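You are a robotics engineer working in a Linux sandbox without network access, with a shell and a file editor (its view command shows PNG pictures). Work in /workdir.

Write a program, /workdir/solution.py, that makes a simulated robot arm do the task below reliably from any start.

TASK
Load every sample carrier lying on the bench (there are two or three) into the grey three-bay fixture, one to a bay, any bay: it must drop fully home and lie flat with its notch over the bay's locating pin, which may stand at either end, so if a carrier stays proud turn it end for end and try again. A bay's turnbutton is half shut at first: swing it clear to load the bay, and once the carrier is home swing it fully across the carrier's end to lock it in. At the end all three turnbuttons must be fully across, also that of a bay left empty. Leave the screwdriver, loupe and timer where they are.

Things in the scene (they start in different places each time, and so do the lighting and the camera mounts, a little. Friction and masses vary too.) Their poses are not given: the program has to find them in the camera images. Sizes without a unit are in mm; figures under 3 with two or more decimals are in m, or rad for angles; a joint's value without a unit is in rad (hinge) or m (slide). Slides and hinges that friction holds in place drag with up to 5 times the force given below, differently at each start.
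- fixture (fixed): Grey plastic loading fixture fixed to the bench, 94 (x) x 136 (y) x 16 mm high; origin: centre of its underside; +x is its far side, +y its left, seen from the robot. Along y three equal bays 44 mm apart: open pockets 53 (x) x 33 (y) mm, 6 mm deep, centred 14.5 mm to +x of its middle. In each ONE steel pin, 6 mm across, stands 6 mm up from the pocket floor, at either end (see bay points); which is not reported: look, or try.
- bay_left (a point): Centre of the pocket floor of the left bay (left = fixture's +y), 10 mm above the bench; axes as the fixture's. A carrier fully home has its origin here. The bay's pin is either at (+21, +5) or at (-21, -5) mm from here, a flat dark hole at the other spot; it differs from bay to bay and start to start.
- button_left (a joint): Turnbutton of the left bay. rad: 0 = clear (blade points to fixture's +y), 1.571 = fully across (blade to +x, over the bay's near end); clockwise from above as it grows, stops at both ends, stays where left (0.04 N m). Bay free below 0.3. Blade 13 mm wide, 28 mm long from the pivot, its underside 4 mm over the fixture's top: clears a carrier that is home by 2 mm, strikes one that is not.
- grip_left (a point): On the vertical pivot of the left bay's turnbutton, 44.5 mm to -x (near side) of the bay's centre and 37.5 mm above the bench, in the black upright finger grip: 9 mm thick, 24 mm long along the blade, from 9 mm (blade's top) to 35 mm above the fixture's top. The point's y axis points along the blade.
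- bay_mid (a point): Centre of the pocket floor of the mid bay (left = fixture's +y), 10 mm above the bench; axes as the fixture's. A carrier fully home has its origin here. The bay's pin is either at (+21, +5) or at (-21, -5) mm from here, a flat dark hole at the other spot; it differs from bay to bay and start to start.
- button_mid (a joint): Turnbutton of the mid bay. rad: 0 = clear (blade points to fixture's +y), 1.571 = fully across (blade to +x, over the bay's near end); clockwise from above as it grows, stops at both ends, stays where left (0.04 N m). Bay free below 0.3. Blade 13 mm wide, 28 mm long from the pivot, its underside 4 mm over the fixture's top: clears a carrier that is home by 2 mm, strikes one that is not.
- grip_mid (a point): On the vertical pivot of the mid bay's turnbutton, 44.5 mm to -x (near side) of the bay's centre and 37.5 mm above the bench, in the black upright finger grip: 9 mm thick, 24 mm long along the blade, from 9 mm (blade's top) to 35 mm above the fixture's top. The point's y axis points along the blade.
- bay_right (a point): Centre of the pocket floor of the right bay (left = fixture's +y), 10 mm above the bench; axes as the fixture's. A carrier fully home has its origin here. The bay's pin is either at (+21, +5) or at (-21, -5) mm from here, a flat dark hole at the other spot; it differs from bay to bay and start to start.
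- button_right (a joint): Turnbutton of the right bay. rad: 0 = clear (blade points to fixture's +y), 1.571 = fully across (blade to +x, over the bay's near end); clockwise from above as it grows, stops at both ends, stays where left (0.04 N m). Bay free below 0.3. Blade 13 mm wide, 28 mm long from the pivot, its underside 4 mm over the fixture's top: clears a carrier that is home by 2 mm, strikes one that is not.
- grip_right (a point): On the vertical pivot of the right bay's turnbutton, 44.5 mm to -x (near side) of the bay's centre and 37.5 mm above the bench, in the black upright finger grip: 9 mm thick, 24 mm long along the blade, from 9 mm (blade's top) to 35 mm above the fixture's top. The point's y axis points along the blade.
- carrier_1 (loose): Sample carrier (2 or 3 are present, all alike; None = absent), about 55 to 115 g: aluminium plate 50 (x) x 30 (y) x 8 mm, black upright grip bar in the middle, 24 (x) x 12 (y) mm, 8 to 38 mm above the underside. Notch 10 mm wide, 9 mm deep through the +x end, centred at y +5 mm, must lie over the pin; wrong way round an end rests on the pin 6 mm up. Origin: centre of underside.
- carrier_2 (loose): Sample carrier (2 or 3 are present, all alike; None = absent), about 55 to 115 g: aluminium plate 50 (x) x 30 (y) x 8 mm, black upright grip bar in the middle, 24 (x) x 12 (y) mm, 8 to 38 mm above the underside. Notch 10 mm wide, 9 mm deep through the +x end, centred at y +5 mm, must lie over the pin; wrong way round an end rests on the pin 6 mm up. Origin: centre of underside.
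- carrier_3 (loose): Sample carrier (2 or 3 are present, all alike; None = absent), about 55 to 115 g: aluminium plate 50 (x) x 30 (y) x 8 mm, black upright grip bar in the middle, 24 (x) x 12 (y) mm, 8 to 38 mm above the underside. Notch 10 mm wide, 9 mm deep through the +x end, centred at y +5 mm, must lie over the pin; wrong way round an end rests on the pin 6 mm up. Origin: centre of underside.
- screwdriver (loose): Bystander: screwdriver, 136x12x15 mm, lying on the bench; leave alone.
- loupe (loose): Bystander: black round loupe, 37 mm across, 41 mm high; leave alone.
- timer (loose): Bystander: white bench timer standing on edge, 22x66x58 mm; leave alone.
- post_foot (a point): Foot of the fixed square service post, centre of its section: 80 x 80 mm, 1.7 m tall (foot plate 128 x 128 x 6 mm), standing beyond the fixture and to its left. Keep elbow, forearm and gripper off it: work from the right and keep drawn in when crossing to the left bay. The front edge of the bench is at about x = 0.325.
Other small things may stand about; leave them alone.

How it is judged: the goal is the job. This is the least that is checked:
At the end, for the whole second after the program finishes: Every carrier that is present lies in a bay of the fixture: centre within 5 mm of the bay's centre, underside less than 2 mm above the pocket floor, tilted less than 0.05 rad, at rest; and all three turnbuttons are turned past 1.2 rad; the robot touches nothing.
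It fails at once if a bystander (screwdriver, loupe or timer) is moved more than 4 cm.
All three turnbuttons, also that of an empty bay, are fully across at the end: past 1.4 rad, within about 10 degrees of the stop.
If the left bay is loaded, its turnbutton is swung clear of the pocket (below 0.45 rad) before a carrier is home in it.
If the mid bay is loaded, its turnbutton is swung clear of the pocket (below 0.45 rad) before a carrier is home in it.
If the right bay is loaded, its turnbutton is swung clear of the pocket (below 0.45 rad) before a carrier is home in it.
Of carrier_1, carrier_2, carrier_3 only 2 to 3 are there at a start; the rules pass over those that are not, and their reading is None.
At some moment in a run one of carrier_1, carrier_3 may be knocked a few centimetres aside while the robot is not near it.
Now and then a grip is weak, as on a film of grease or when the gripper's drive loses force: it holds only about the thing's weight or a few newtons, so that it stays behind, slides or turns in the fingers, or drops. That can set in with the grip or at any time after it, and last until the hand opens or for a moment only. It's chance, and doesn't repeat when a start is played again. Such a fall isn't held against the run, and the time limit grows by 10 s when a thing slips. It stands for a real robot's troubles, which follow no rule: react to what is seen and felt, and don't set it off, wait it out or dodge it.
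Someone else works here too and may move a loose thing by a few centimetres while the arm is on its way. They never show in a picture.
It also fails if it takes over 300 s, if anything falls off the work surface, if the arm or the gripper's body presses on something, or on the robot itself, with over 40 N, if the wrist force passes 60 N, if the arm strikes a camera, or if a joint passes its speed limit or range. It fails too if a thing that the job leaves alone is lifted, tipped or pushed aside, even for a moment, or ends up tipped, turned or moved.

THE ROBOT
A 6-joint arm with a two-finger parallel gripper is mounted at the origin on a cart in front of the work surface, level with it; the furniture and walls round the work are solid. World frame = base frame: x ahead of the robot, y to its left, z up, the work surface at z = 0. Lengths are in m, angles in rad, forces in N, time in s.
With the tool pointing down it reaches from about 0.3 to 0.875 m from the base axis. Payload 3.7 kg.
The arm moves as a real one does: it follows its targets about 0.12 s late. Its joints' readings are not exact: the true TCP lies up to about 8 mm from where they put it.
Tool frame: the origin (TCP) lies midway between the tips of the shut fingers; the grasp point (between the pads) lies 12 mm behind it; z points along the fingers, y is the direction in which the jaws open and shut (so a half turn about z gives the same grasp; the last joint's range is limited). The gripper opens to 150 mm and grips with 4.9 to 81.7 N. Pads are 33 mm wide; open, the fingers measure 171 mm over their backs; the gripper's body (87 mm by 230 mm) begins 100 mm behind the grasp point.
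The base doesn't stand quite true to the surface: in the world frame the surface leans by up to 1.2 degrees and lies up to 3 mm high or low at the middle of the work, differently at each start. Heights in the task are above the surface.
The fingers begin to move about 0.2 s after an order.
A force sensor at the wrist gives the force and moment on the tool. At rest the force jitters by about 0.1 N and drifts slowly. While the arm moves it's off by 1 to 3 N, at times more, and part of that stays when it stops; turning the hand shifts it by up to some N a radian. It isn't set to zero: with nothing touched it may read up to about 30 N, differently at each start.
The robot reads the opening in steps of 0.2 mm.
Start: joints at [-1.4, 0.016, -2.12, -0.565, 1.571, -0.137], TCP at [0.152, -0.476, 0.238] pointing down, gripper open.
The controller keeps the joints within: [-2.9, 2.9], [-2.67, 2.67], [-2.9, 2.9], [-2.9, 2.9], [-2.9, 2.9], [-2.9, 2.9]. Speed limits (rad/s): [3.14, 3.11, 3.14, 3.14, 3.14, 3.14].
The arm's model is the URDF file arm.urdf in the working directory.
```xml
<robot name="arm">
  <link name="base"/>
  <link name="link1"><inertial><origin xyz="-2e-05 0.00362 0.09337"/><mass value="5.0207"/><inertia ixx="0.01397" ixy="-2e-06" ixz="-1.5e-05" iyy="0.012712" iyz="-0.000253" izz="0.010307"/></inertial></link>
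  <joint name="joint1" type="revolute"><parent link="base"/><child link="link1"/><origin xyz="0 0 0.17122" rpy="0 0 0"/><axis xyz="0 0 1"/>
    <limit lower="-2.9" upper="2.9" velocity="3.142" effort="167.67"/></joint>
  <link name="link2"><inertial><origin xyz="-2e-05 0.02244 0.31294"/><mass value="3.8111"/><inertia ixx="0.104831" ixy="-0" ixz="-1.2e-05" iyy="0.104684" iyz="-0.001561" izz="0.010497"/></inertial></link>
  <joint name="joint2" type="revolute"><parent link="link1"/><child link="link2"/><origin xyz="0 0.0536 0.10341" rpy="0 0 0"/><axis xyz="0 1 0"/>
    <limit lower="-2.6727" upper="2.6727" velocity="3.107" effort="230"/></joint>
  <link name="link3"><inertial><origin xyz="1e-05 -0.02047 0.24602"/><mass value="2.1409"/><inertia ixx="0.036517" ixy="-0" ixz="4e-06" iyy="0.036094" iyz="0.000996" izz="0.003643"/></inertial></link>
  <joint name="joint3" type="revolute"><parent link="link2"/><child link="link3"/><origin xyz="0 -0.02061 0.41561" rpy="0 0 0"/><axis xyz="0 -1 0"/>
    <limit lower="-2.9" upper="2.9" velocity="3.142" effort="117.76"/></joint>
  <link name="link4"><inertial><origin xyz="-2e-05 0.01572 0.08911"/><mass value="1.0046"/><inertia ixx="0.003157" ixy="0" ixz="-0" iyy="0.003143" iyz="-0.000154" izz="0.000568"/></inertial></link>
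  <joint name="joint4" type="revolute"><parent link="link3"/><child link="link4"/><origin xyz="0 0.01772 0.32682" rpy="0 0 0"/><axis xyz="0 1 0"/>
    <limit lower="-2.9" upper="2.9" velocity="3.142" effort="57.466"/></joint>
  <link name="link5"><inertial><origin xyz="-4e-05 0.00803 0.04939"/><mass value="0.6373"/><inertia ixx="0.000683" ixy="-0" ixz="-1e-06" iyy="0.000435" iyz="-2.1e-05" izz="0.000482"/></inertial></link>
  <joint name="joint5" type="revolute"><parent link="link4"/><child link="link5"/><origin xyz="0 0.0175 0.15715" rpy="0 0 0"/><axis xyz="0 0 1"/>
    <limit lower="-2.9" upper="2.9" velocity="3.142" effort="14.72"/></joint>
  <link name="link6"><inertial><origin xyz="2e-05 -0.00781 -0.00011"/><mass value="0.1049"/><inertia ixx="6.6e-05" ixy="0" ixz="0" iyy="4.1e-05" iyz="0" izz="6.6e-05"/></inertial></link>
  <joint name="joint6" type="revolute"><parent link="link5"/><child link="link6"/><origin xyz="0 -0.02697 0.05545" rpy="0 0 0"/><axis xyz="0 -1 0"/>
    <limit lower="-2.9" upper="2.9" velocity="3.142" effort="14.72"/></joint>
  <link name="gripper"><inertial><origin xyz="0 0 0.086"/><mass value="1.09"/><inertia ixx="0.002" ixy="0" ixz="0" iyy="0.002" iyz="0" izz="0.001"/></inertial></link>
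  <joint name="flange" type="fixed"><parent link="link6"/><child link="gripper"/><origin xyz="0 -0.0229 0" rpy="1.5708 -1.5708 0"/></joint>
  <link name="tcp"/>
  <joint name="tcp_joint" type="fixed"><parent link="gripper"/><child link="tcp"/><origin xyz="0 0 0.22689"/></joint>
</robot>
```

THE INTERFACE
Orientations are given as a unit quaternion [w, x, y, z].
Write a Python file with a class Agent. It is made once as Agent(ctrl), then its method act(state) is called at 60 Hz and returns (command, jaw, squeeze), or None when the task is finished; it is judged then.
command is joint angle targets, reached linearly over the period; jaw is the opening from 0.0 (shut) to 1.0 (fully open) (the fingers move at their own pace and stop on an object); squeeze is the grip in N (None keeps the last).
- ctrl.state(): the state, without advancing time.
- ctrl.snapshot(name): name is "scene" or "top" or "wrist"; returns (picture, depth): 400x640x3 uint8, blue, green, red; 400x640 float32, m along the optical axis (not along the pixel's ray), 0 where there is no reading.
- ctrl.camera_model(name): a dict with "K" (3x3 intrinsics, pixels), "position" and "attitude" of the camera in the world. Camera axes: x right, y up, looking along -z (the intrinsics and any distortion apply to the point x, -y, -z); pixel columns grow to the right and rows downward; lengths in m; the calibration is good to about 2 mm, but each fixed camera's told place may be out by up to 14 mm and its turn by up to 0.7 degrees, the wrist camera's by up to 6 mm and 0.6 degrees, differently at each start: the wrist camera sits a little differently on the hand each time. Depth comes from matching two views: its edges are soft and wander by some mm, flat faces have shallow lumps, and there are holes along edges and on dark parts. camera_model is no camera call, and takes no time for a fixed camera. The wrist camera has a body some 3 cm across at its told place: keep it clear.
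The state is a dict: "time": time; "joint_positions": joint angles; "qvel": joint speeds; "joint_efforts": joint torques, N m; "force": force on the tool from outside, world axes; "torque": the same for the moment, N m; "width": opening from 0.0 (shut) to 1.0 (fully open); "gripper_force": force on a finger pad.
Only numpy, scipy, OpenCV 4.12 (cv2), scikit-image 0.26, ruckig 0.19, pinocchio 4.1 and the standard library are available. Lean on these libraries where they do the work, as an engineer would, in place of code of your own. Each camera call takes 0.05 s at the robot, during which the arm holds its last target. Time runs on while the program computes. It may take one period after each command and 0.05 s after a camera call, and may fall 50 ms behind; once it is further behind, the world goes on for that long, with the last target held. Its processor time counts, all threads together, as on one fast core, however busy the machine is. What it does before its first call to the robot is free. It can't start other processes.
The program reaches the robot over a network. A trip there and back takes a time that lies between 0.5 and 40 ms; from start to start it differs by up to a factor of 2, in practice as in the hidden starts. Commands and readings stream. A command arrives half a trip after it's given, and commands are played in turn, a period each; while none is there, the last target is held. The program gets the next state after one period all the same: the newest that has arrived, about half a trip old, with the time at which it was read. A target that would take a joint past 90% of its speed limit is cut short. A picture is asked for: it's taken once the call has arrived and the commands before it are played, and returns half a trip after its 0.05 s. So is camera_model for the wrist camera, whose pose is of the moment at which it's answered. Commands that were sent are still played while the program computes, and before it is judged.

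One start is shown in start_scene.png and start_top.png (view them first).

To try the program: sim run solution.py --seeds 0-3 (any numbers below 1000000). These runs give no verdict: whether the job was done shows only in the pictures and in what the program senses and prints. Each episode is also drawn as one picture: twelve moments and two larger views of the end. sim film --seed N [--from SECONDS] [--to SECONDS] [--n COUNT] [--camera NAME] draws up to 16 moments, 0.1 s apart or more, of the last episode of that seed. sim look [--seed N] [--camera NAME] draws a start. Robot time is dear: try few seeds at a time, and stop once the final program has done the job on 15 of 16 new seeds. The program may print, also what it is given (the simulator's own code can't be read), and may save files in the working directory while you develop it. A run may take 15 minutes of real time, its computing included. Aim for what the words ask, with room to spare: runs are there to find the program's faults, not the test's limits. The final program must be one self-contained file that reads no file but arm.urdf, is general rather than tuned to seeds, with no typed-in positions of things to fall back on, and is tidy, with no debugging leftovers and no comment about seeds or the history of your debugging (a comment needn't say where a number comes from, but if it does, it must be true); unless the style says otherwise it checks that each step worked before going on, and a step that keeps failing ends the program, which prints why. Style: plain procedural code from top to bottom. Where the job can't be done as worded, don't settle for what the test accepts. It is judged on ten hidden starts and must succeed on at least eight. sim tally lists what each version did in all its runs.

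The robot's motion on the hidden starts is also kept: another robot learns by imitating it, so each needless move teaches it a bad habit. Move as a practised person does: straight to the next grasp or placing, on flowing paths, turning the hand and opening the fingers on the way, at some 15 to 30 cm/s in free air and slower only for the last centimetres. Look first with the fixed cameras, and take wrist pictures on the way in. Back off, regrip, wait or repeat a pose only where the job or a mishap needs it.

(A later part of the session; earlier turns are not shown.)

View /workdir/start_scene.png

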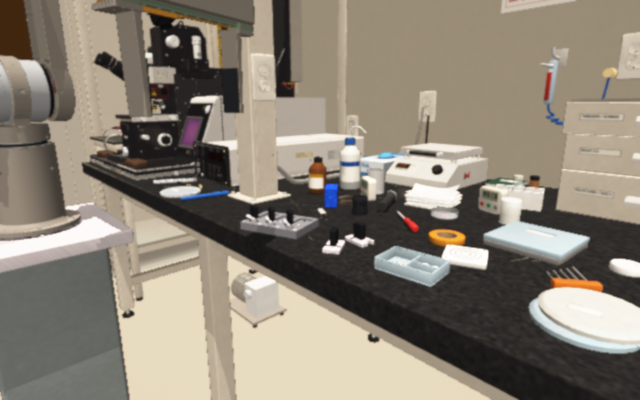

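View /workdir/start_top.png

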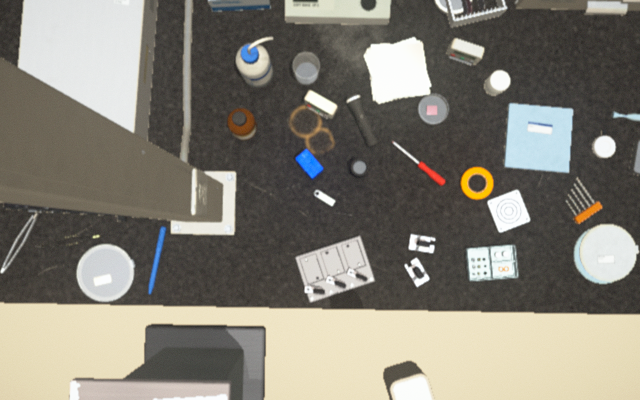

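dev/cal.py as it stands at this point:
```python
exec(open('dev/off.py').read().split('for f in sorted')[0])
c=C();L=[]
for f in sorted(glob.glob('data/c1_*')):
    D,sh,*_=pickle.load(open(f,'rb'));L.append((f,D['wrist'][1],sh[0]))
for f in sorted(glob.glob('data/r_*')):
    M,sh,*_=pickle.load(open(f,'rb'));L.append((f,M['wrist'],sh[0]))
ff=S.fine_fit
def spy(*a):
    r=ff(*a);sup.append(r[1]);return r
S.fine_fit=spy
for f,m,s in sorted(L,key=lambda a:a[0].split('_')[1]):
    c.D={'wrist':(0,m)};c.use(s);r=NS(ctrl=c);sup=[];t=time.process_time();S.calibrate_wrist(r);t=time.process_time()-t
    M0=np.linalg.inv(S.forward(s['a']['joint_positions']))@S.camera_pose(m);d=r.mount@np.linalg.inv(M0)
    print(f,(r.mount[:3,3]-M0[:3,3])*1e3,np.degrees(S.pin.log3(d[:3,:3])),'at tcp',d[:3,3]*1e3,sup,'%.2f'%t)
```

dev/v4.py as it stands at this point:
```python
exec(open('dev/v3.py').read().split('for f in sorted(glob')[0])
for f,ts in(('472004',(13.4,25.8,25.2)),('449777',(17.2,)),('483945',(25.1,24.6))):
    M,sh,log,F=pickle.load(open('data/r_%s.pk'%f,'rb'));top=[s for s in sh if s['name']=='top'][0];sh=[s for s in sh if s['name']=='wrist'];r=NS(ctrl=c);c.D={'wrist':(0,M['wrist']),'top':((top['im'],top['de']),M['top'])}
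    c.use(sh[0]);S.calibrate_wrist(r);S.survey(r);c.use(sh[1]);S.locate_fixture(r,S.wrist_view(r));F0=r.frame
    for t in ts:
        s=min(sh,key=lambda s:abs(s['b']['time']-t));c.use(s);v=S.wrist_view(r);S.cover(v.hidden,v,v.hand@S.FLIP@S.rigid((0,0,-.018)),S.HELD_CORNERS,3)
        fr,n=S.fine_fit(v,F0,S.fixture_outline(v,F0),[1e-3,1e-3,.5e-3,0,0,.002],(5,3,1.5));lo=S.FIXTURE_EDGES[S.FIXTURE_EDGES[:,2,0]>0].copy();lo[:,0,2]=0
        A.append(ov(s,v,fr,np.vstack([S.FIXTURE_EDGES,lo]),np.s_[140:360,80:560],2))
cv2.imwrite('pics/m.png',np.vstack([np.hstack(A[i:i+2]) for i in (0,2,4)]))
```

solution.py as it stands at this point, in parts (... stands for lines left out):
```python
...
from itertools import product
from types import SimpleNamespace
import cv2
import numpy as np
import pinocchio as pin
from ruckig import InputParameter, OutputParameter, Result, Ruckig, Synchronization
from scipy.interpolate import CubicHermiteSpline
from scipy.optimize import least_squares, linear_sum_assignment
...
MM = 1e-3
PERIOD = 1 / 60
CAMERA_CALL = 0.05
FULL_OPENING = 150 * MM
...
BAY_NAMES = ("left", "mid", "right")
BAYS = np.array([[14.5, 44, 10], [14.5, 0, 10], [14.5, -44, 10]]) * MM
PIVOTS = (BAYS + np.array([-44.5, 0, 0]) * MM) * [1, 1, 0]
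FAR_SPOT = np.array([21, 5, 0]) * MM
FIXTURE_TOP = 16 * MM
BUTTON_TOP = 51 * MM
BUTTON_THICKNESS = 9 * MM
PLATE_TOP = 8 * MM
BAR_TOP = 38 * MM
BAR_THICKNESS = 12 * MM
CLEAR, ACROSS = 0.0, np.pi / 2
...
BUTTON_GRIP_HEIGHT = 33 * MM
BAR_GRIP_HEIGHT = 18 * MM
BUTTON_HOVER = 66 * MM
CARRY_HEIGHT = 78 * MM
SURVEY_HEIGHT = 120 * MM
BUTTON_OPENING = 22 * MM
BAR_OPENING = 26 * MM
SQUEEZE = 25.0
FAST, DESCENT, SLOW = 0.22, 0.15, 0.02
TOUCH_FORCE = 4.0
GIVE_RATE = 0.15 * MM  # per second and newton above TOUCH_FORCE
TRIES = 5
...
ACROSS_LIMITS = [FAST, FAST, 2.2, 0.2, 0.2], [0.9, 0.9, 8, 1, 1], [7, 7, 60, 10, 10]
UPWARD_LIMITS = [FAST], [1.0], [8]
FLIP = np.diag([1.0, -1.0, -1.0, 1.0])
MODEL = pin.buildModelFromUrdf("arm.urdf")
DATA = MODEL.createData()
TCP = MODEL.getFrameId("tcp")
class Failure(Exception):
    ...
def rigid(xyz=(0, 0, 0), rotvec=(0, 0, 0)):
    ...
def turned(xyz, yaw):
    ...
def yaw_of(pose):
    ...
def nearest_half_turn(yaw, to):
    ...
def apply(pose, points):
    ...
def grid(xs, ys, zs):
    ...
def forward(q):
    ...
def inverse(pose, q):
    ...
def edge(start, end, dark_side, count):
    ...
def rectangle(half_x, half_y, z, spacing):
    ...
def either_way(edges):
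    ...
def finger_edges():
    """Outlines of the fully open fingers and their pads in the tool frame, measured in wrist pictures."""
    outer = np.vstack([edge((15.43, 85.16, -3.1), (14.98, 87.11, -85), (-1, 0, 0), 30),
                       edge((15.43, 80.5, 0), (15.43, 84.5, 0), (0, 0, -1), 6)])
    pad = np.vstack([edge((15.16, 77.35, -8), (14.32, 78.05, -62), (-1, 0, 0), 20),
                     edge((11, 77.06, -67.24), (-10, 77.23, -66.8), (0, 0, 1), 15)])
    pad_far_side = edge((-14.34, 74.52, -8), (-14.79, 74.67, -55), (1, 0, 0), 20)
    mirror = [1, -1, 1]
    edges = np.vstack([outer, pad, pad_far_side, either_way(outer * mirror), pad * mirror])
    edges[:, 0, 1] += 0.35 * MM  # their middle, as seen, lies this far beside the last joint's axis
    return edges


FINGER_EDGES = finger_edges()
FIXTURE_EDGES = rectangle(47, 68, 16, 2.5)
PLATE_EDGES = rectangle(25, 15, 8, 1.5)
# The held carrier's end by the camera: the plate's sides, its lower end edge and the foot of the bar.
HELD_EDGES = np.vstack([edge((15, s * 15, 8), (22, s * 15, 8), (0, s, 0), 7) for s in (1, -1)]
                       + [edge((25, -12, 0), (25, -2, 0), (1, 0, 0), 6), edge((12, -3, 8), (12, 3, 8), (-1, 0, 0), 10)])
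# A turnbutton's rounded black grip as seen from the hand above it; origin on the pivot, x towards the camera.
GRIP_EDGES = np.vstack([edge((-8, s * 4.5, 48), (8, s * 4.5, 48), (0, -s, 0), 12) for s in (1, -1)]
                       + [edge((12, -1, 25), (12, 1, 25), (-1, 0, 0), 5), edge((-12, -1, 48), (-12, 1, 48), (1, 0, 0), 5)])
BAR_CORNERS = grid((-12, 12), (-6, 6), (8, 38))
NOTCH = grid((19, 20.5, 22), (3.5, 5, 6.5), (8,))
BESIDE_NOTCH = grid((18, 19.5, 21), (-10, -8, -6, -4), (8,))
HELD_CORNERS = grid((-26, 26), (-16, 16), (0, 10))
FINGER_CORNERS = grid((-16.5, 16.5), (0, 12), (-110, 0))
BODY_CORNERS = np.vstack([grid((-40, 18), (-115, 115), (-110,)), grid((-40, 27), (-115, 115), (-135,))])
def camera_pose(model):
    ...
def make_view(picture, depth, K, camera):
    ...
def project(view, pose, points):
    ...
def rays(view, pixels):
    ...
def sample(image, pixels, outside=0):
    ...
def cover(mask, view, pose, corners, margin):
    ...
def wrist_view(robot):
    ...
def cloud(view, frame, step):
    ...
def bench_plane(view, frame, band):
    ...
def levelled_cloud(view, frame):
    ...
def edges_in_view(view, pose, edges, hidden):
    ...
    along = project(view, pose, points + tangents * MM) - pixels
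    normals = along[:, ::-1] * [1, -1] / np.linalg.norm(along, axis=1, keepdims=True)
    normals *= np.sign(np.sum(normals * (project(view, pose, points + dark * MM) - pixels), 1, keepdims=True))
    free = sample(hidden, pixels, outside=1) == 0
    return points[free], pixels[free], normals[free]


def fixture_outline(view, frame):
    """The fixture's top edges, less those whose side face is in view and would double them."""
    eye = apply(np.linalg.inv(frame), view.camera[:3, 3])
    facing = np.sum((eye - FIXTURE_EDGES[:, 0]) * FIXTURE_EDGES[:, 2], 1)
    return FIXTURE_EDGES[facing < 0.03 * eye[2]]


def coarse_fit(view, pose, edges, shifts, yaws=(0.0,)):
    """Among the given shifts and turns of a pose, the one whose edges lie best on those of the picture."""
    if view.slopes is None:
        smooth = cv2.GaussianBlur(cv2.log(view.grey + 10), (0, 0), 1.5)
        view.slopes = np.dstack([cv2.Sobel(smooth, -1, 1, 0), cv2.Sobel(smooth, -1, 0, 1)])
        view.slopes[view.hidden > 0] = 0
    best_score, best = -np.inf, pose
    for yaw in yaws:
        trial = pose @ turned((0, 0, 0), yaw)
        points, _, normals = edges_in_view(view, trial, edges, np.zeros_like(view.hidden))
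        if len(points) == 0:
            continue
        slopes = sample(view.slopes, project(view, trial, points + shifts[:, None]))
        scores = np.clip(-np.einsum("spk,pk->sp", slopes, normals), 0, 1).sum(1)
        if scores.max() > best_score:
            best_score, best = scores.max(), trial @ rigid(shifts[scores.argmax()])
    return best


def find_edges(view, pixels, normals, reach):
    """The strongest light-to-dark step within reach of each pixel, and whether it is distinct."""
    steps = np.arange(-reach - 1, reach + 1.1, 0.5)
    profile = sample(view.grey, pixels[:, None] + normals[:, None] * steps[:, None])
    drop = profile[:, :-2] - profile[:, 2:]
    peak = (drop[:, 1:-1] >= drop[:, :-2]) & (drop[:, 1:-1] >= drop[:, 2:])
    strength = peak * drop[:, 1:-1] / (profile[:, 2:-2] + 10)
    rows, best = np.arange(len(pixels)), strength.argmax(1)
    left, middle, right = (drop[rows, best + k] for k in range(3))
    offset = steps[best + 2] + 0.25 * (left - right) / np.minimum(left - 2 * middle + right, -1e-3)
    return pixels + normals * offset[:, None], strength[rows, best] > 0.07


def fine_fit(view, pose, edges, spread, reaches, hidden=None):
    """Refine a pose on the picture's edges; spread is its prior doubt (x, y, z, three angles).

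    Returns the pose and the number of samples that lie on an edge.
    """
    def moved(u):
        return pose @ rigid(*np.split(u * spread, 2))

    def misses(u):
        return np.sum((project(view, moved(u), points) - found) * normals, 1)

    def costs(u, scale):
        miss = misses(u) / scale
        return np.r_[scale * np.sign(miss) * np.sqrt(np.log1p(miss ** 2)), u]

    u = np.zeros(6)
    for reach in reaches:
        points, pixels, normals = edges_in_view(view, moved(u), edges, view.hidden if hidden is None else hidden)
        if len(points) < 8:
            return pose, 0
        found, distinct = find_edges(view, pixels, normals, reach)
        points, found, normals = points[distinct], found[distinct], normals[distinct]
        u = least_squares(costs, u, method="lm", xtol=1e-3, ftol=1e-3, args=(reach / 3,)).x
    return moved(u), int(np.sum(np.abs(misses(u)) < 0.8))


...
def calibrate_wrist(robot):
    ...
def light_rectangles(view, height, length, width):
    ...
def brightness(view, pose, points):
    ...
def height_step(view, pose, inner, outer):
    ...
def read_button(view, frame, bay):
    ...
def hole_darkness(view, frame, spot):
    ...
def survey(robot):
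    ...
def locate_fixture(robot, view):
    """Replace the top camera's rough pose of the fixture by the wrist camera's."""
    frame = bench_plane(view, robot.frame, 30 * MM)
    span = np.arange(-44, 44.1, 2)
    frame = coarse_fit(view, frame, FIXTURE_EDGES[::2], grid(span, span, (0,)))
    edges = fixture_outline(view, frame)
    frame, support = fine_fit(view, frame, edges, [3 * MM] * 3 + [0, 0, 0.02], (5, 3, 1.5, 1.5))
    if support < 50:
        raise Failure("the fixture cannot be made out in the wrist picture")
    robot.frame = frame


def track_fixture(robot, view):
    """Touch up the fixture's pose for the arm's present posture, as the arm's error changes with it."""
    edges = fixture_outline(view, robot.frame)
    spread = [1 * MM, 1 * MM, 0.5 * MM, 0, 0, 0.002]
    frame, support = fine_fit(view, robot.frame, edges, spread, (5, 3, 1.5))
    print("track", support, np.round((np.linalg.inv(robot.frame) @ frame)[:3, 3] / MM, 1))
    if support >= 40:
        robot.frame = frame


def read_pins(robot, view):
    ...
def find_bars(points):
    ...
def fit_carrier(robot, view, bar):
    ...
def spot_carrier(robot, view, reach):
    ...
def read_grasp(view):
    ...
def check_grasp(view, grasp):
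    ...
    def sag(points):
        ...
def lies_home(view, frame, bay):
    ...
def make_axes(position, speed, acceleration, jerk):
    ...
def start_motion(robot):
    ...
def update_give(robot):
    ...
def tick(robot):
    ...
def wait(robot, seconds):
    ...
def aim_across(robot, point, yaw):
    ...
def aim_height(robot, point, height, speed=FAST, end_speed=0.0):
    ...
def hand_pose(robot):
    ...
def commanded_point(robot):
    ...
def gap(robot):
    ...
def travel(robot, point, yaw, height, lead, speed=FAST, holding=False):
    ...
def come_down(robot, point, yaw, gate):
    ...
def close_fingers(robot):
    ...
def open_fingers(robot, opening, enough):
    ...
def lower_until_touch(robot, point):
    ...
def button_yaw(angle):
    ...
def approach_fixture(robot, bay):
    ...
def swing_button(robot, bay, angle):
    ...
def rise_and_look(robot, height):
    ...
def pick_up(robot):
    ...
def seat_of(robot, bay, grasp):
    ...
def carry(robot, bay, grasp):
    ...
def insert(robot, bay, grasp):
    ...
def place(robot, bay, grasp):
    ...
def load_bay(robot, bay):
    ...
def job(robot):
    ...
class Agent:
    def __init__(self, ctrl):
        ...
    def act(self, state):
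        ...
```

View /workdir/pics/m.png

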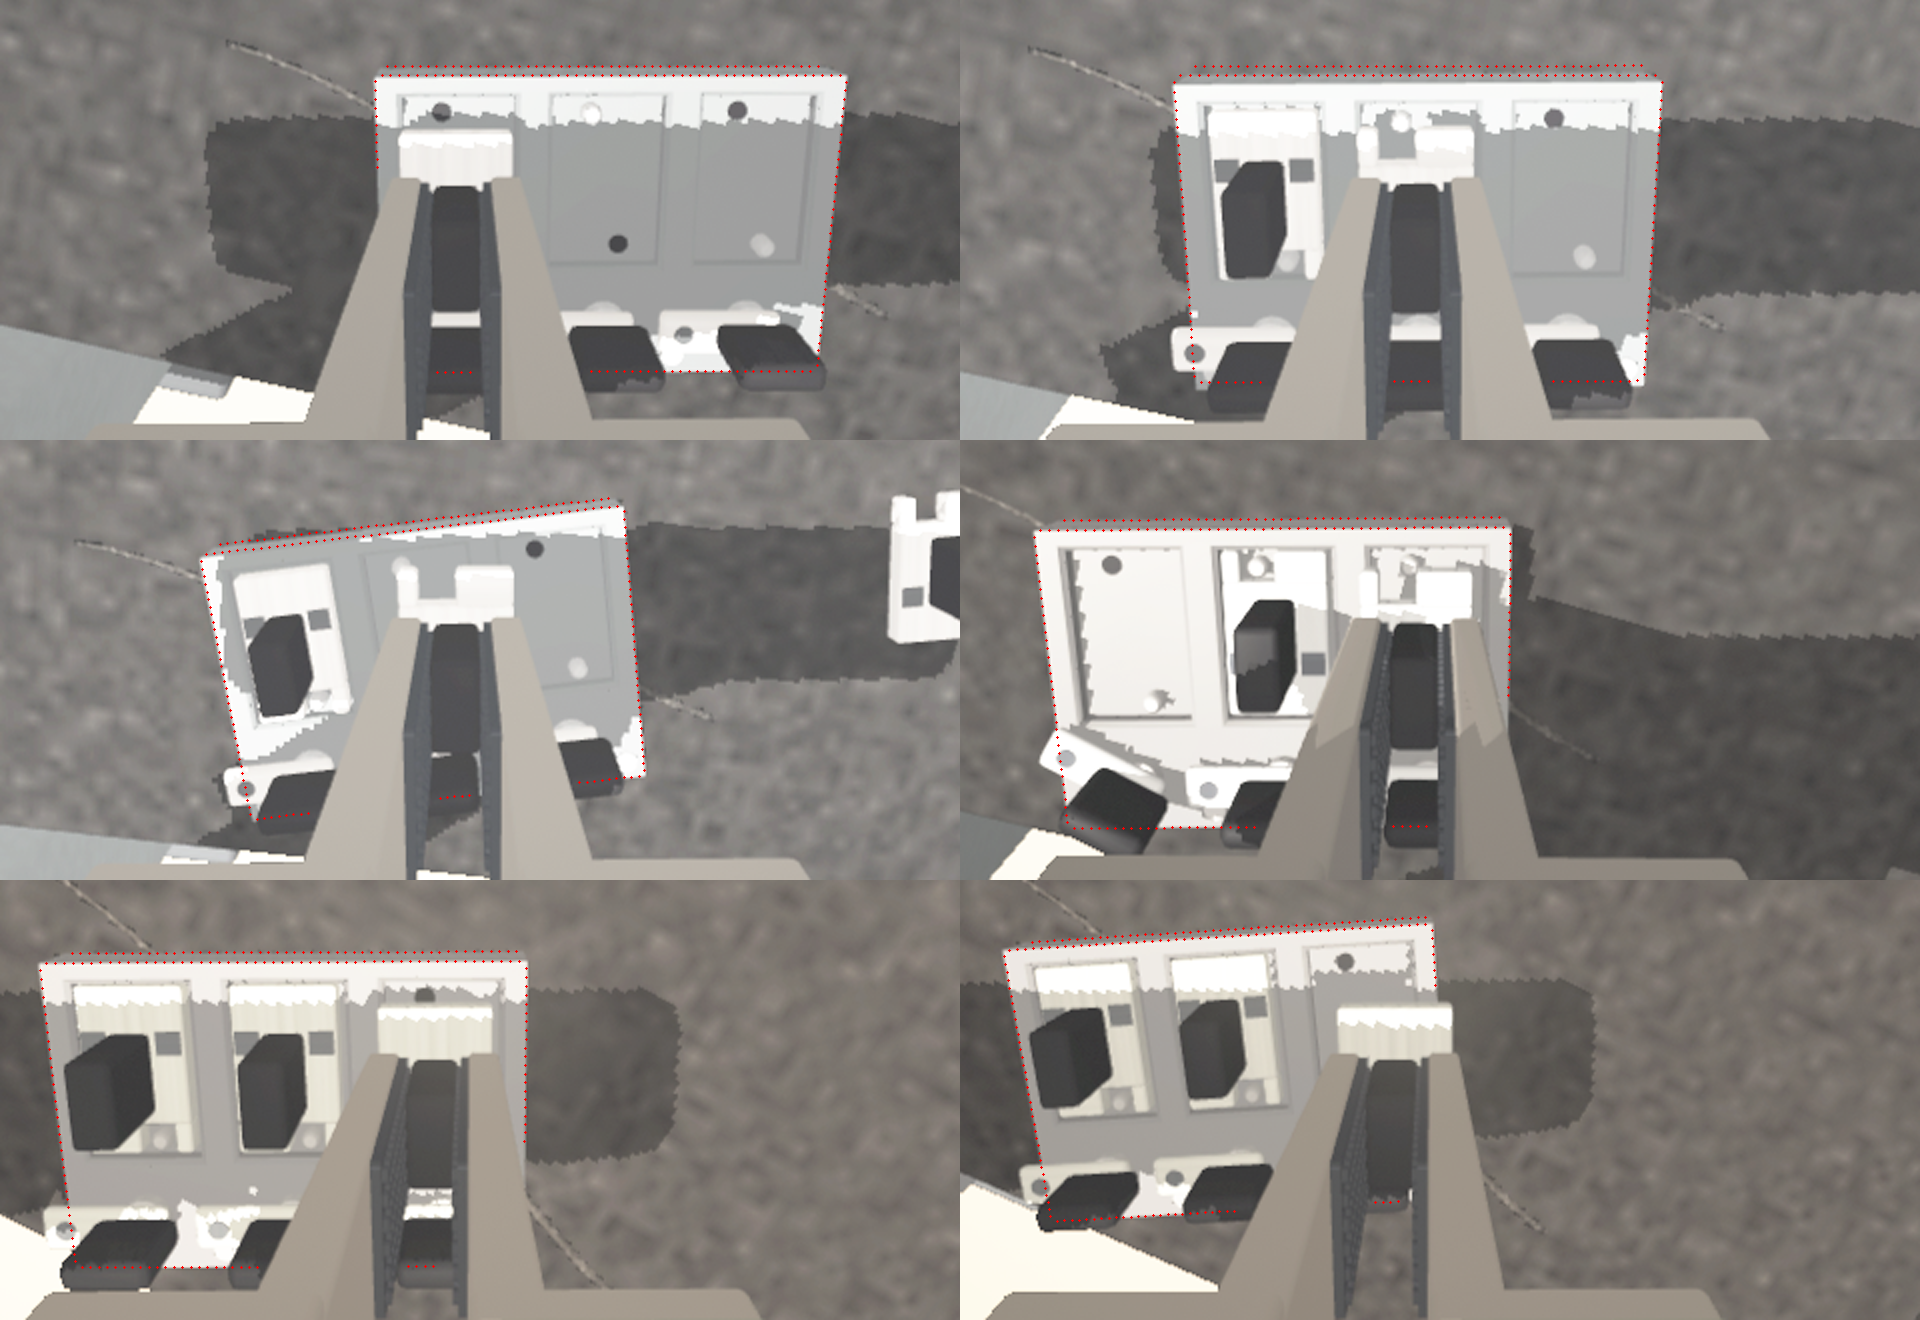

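```bash
cd /workdir; python - <<'E'
exec(open('dev/ed.py').read())
block("def fixture_outline","def coarse_fit","")
rep('''def find_edges(view, pixels, normals, reach):
    """The strongest light-to-dark step within reach of each pixel, and whether it is distinct."""''','''def find_edges(view, pixels, normals, reach, innermost):
    """The strongest or the innermost light-to-dark step within reach of each pixel, and whether it is distinct."""''')
rep("rows, best = np.arange(len(pixels)), strength.argmax(1)","rows, best = np.arange(len(pixels)), (strength > DISTINCT if innermost else strength).argmax(1)")
rep("strength[rows, best] > 0.07","strength[rows, best] > DISTINCT")
rep("TRIES = 5\n","TRIES = 5\nDISTINCT = 0.04  # relative drop of brightness over one pixel that makes an edge\n")
rep("spread, reaches, hidden=None):","spread, reaches, hidden=None, innermost=False):")
rep("find_edges(view, pixels, normals, reach)\n","find_edges(view, pixels, normals, reach, innermost)\n")
rep("    edges = fixture_outline(view, frame)\n","")
rep("    edges = fixture_outline(view, robot.frame)\n","")
rep("fine_fit(view, frame, edges, [3 * MM] * 3 + [0, 0, 0.02], (5, 3, 1.5, 1.5))","fine_fit(view, frame, FIXTURE_EDGES, [3 * MM] * 3 + [0, 0, 0.02], (6, 4, 2, 1.5), innermost=True)")
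rep("fine_fit(view, robot.frame, edges, spread, (5, 3, 1.5))","fine_fit(view, robot.frame, FIXTURE_EDGES, spread, (5, 3, 1.5), innermost=True)")
rep("edge((12, -1, 25), (12, 1, 25), (-1, 0, 0), 5), edge((-12, -1, 48), (-12, 1, 48), (1, 0, 0), 5)])","edge((11.4, -1, 25), (11.4, 1, 25), (-1, 0, 0), 8)])")
block("    outer = np.vstack([edge((15.43","    mirror =",'''    outer = np.vstack([edge((15.39, 85.16, -3), (14.96, 87.11, -85), (-1, 0, 0), 30),
                       edge((15.39, 80.5, 0), (15.39, 84.5, 0), (0, 0, -1), 6)])
    pad = np.vstack([edge((14.65, 77.95, -8), (14.09, 78.29, -62), (-1, 0, 0), 20),
                     edge((11, 77.33, -67), (-10, 77.42, -66.72), (0, 0, 1), 15)])
    pad_far_side = edge((-14.99, 74.97, -8), (-15.54, 75.25, -55), (1, 0, 0), 20)
''')
save()
E
sed -i 's/S.fixture_outline(v,F0),\[1e-3,1e-3,.5e-3,0,0,.002\],(5,3,1.5))/S.FIXTURE_EDGES,[1e-3,1e-3,.5e-3,0,0,.002],(5,3,1.5),innermost=True)/' dev/v3.py dev/v4.py; python dev/cal.py; python dev/v3.py; python dev/off.py | grep -v -e car -e holes | cut -c1-50
```

```text
data/c1_44142.pk [-1.15 -0.86  1.69] [-0.24  0.53  0.04] at tcp [ 0.76 -0.04  2.39] [159, 158, 159, 143, 125] 0.09
data/r_441423.pk [-1.14 -0.86  1.7 ] [-0.24  0.52  0.04] at tcp [ 0.75 -0.02  2.39] [158, 158, 158, 139, 125] 0.09
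data/c1_44268.pk [-4.93 -1.56 -3.04] [ 0.13  0.4  -0.27] at tcp [-3.53 -1.68 -2.54] [130, 159, 158, 159, 147] 0.09
data/c1_44977.pk [ 3.9  -0.76 -1.61] [ 0.26  0.35 -0.28] at tcp [ 5.15 -1.34 -1.18] [146, 160, 159, 154, 148] 0.08
data/r_449777.pk [ 3.87 -0.67 -1.59] [ 0.28  0.36 -0.28] at tcp [ 5.14 -1.34 -1.15] [145, 159, 159, 155, 148] 0.09
data/c1_47200.pk [ 2.38 -2.74  0.82] [-0.41  0.52  0.19] at tcp [ 4.28 -1.5   1.53] [162, 162, 162, 151, 128] 0.09
data/r_472004.pk [ 2.37 -2.7   0.84] [-0.41  0.52  0.2 ] at tcp [ 4.27 -1.49  1.54] [162, 162, 162, 152, 125] 0.08
data/c1_48115.pk [-2.33  0.13 -5.39] [-0.03  0.55  0.32] at tcp [-0.31 -0.18 -4.68] [82, 161, 162, 162, 162] 0.09
data/c1_48394.pk [1.58 3.98 0.05] [-0.05  0.48  0.16] at tcp [3.35 3.96 0.68] [96, 162, 162, 157, 136] 0.08
data/r_483945.pk [1.6  3.98 0.04] [-0.05  0.48  0.16] at tcp [3.35 3.96 0.66] [97, 162, 162, 157, 137] 0.08
data/r_441423.pk [0.64 0.42 0.84]
   2.6 [-30.56   0.73  36.06] -2.01 fix 92[ 0.05  0.12 -0.48] grip 32[ 0.15 -0.06 -0.  ] -0.03
   5.0 [-29.15 -43.61  34.67] -2.41 fix 72[ 0.38  0.01 -0.24] grip 32[ 0.43  0.07 -0.  ] -0.03
   10.2 [  8.42 -10.99  77.68] -3.02 fix 146[ 0.24  0.2  -0.84]
   10.8 [14.55 -1.57 45.07] 3.14 fix 146[ 0.35 -0.03 -1.05]
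   11.9 [14.85 -0.48 26.32] -3.14 fix 146[ 0.4  -0.19 -1.02]
   15.7 [ 14.2  -56.89  76.65] -3.14 fix 136[ 0.2  -0.14 -0.33]
   16.3 [ 15.79 -44.1   44.19] 3.14 fix 137[ 0.25 -0.28 -0.45]
   17.5 [ 15.77 -44.77  26.31] 3.14 fix 135[ 0.37 -0.33 -0.62]
   19.2 [-29.34 -43.68  35.01] -1.57 fix 71[-0.23 -0.02 -0.2 ] grip 32[-0.03 -0.08 -0.  ] -0.01
   22.5 [-30.91   0.07  35.12] -1.57 fix 106[-0.03 -0.09 -0.52] grip 32[-0.07 -0.21 -0.  ] -0.01
   25.5 [-30.4   44.18  34.63] -2.23 fix 133[ 0.37  0.28 -0.86] grip 32[ 0.31 -0.03 -0.  ] 0.00
   27.5 [-27.66  44.08 107.99] 3.12 fix 124[ 0.39  0.97 -0.81]
[1.58 1.58 1.3 ]
data/r_449777.pk [0.52 1.   0.86]
   2.8 [-30.19   1.31  36.17] -2.56 fix 110[ 1.05 -0.29 -0.61] grip 31[ 1.01 -0.39 -0.  ] -0.04
   5.5 [-29.15 -42.61  36.4 ] -2.44 fix 81[ 0.92 -0.43 -0.23] grip 32[ 0.87 -0.28 -0.  ] -0.02
   10.5 [ 19.37 -14.84  80.45] -3.04 fix 144[0.61 0.18 0.26]
   11.1 [16.46 -1.12 47.4 ] 3.13 fix 142[ 0.93 -0.52 -0.84]
   12.3 [16.56 -1.21 27.9 ] 3.13 fix 147[ 1.09 -0.73 -0.57]
   16.6 [ 23.92 -55.19  80.09] -0.03 fix 93[ 0.24 -0.63 -0.08]
   17.2 [ 14.69 -42.27  46.56] -0.01 fix 111[ 0.39 -1.36 -0.43]
   18.4 [ 13.96 -45.31  28.46] -0.01 fix 88[ 0.23 -1.53 -0.13]
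   20.2 [-30.18 -45.07  37.05] -1.58 fix 73[ 0.51 -0.58 -0.16] grip 31[ 0.29 -0.34 -0.  ] -0.01
   23.4 [-30.    -0.04  37.13] -1.59 fix 106[ 0.59 -0.74 -0.34] grip 26[ 0.41 -0.36 -0.  ] -0.00
   26.5 [-30.78  44.1   35.84] -2.09 fix 133[ 0.81 -0.16 -0.59] grip 27[ 1.01 -0.37 -0.  ] -0.01
   28.6 [-29.2   45.61 109.38] 3.11 fix 125[ 1.13  0.23 -0.34]
[1.58 1.58 1.58]
data/r_472004.pk [0.84 0.64 0.48]
   2.7 [-30.22  44.32  35.39] -2.41 fix 136[-0.62 -0.56  0.96] grip 32[-0.56 -0.44  0.  ] -0.05
   5.2 [-30.81  -0.79  37.25] -2.20 fix 104[-0.57 -0.55  0.9 ] grip 32[-0.5  -0.35  0.  ] -0.04
   7.6 [-30.36 -44.01  36.99] -2.02 fix 56[-0.1  -0.26  0.26] grip 32[-0.49 -0.22  0.  ] -0.03
   12.9 [ 7.28 33.03 83.15] -0.11 fix 121[-1.38 -1.    0.35]
   13.4 [10.93 43.42 53.75] 0.01 fix 107[-1.57 -1.28  0.39]
   16.2 [ 9.48 43.41 82.03] -3.02 fix 121[-1.78 -0.36  0.68]
   16.8 [ 9.88 43.45 49.25] -3.14 fix 117[-0.73 -0.82  0.53]
   19.3 [13.41 44.44 82.03] -0.12 fix 111[-1.48 -1.05  0.25]
   19.9 [12.42 44.7  48.98] 0.01 fix 105[-1.54 -1.13 -0.04]
   20.9 [12.07 42.97 36.36] 0.00 fix 95[-1.69 -1.39  0.52]
   25.2 [ 19.2  -12.52  79.34] -0.11 fix 124[-1.22 -1.06  0.81]
   25.8 [11.53 -0.46 45.45] 0.00 fix 121[-1.46 -1.26  0.31]
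   27.1 [11.66 -1.17 27.23] 0.01 fix 115[-1.62 -1.49  0.92]
   31.7 [ 14.67 -54.32  79.68] -3.02 fix 128[-1.28 -0.61  1.35]
   32.3 [ 13.92 -44.78  46.24] -3.14 fix 100[-0.99 -0.85  1.48]
   33.5 [ 13.81 -45.53  29.29] 3.14 fix 123[-0.49 -0.82  1.22]
   35.2 [-31.61 -44.63  38.02] -1.57 fix 72[-0.45 -0.25  0.13] grip 32[-0.97 -0.12  0.  ] -0.01
   38.5 [-31.2   -0.72  37.33] -1.57 fix 108[-0.85 -1.09  0.73] grip 32[-1.2  -0.31  0.  ] -0.01
   41.8 [-31.85  42.46  37.05] -1.57 fix 144[-1.1  -0.48  0.75] grip 32[-1.45 -0.22  0.  ] -0.00
   44.2 [-30.9   43.69 111.13] 3.13 fix 128[-0.53 -0.19  0.13]
[1.58 1.66 1.66]
data/r_483945.pk [0.76 0.46 0.84]
   2.6 [-30.76  44.52  34.24] -2.35 fix 133[-0.3  -0.26  0.49] grip 25[-0.28  0.15  0.  ] -0.02
   5.1 [-29.55   0.25  35.31] -2.03 fix 105[-0.66 -0.2   0.19] grip 32[-0.65  0.    0.  ] -0.03
   7.6 [-30.62 -43.96  36.12] -2.43 fix 72[-0.33 -0.35  0.11] grip 25[-0.48 -0.05  0.  ] -0.02
   12.6 [ 7.23 31.36 78.31] -3.10 fix 142[-0.43 -0.36 -0.03]
   13.2 [14.52 42.71 45.38] 3.14 fix 137[-0.53 -0.45 -0.55]
   14.4 [15.27 43.43 26.74] -3.14 fix 132[-0.46 -0.65  0.23]
   18.4 [ 17.77 -18.    78.48] -3.02 fix 144[-0.66 -0.41  0.32]
   18.9 [14.85 -0.34 44.84] -3.14 fix 146[-0.51 -0.49 -0.24]
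   20.2 [15.68 -0.64 26.46] 3.14 fix 145[-0.51 -0.73  0.36]
   24.6 [  6.71 -56.6   77.81] -0.06 fix 100[-1.39 -0.7   0.41]
   25.1 [ 11.99 -43.94  45.21] -0.00 fix 111[-1.54 -1.11  0.76]
   26.4 [ 11.94 -45.26  27.74] 0.00 fix 87[-1.74 -1.04  0.44]
   28.2 [-31.53 -44.79  36.4 ] -1.57 fix 72[-0.69 -0.2   0.1 ] grip 30[-1.28 -0.13  0.  ] -0.02
   31.5 [-31.19   0.01  36.31] -1.57 fix 107[-0.88 -0.36  0.27] grip 29[-1.15 -0.42  0.  ] -0.00
   34.8 [-31.34  44.19  35.91] -1.57 fix 142[-0.73 -0.22  0.56] grip 29[-1.1   0.01  0.  ] -0.01
   37.1 [-31.73  44.41 109.22] 3.12 fix 122[-0.01 -0.07 -0.11]
[1.58 1.76 1.58]
data/c1_44142.pk [-1.15 -0.86  1.69] t 0.091 0.152
[0.64 0.42 0.86] [np.False_, np.False_, np.True_] 
tilt [ 0.33 -1.1  -0.13] [ 0.46 -1.04 -0.06]
   [0. 0. 0.] [-0.  0. -0.] t0.374 [0.68 0.46 0.86
   [ 0.02 -0.07 -0.13] [0.07 0.03 0.01] t0.319 [0.
   [-0.06 -0.29 -0.13] [-0.03 -0.14  0.08] t0.160 
   [ 0.15 -0.45  0.22] [ 0.05 -0.35  0.02] t0.429 
   [ 0.18 -0.53 -0.45] [ 0.27 -0.36  0.  ] t0.146 
   [ 0.18  0.13 -0.09] [0.25 0.16 0.01] t0.383 [0.
   [ 0.18  0.28 -0.17] [0.27 0.16 0.03] t0.143 [0.
   [-0.09  0.59  0.16] [0.24 0.19 0.1 ] t0.383 [0.
data/c1_44268.pk [-4.93 -1.56 -3.04] t 0.145 0.147
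[0.9  0.38 0.76] [np.True_, np.False_, np.False_] 
tilt [ 1.39 -0.11  0.4 ] [ 1.61 -0.25  0.15]
   [-0. -0.  0.] [-0. -0.  0.] t0.111 [0.9  0.38 0
   [ 0.01 -0.03  0.18] [ 0.   -0.02  0.01] t0.352 
   [-0.01 -0.29  0.43] [-0.02 -0.24 -0.01] t0.399 
   [ 0.11 -0.24  0.24] [ 0.13 -0.42  0.03] t0.477 
   [ 0.12 -0.26  0.05] [ 0.4  -0.43  0.01] t0.416 
   [0.04 0.04 0.08] [ 0.22  0.19 -0.03] t0.462 [0.
   [-0.11  0.16 -1.24] [ 0.22  0.18 -0.  ] t0.462 
   [-0.27  0.45 -0.01] [ 0.2   0.17 -0.11] t0.524 
data/c1_44977.pk [ 3.9  -0.76 -1.61] t 0.137 0.153
[0.52 1.   0.86] [np.False_, np.True_, np.True_] 2
tilt [ 1.23 -0.16  0.01] [ 1.31 -0.41 -0.25]
   [0. 0. 0.] [-0.  0. -0.] t0.103 [0.54 1.   0.86
   [ 0.04 -0.13  0.11] [ 0.    0.02 -0.01] t0.144 
   [-0.01 -0.43 -0.09] [-0.05 -0.14 -0.02] t0.144 
   [ 0.12 -0.56 -0.11] [ 0.03 -0.33  0.02] t0.146 
   [ 0.25 -0.74 -0.39] [ 0.22 -0.44  0.02] t0.142 
   [0.13 0.04 0.09] [ 0.24  0.14 -0.15] t0.144 [0.
   [ 0.1   0.17 -0.56] [ 0.25  0.1  -0.11] t0.144 
   [-0.08  0.58  0.03] [ 0.24  0.13 -0.08] t0.144 
data/c1_47200.pk [ 2.38 -2.74  0.82] t 0.155 0.125
[0.84 0.64 0.46] [np.False_, np.True_, np.False_] 
tilt [1.1  0.11 0.41] [1.3  0.04 0.59]
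   [ 0. -0.  0.] [-0.  0. -0.] t0.443 [0.9  0.68 0
   [ 0.05 -0.1   0.23] [-0.03  0.03 -0.  ] t0.507 
   [ 0.06 -0.49  0.38] [-0.03 -0.17 -0.  ] t0.481 
   [ 0.55 -0.38  0.66] [ 0.07 -0.41 -0.04] t0.445 
   [ 0.32 -0.48 -0.08] [ 0.32 -0.45  0.01] t0.495 
   [ 0.36  0.01 -0.14] [ 0.21  0.17 -0.05] t0.160 
   [-0.69  0.18  0.24] [0.22 0.15 0.13] t0.160 [0.
   [-0.78  0.48  0.29] [0.2  0.18 0.01] t0.161 [0.
data/c1_48115.pk [-2.33  0.13 -5.39] t 0.143 0.141
[0.78 0.84 0.99] [np.False_, np.True_, np.True_] 2
tilt [0.47 0.94 0.51] [0.64 0.58 0.81]
   [0. 0. 0.] [-0.  0. -0.] t0.119 [0.68 0.86 1.06
   [ 0.01 -0.06  0.24] [-0.02 -0.03 -0.01] t0.145 
   [-0.02 -0.17 -0.04] [-0.01 -0.19 -0.04] t0.157 
   [-0.04 -0.31  0.13] [ 0.11 -0.4  -0.02] t0.143 
   [ 0.16 -0.5   0.03] [ 0.34 -0.42 -0.03] t0.158 
   [ 0.33 -0.03 -0.01] [ 0.2   0.19 -0.03] t0.145 
   [0.28 0.04 1.24] [ 0.21  0.16 -0.03] t0.130 [0.
   [ 0.08  0.34 -0.47] [ 0.21  0.18 -0.06] t0.156 
data/c1_48394.pk [1.58 3.98 0.05] t 0.145 0.159
[0.78 0.48 0.86] [np.False_, np.False_, np.False_]
tilt [ 0.95  0.84 -0.05] [1.03 0.74 0.11]
   [0. 0. 0.] [-0. -0.  0.] t0.099 [0.78 0.48 0.84
   [-0.1  -0.07  0.11] [0.01 0.   0.01] t0.130 [0.
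   [-0.26 -0.13  0.11] [-0.03 -0.14 -0.03] t0.142 
   [-0.35 -0.27  0.14] [ 0.12 -0.28 -0.01] t0.161 
   [-0.34 -0.54  0.04] [ 0.3  -0.32 -0.02] t0.141 
   [ 0.15 -0.15  0.03] [ 0.16  0.17 -0.02] t0.143 
   [ 0.15 -0.02  1.32] [ 0.17  0.17 -0.03] t0.156 
   [ 0.12  0.18 -0.36] [ 0.19  0.16 -0.03] t0.207
```

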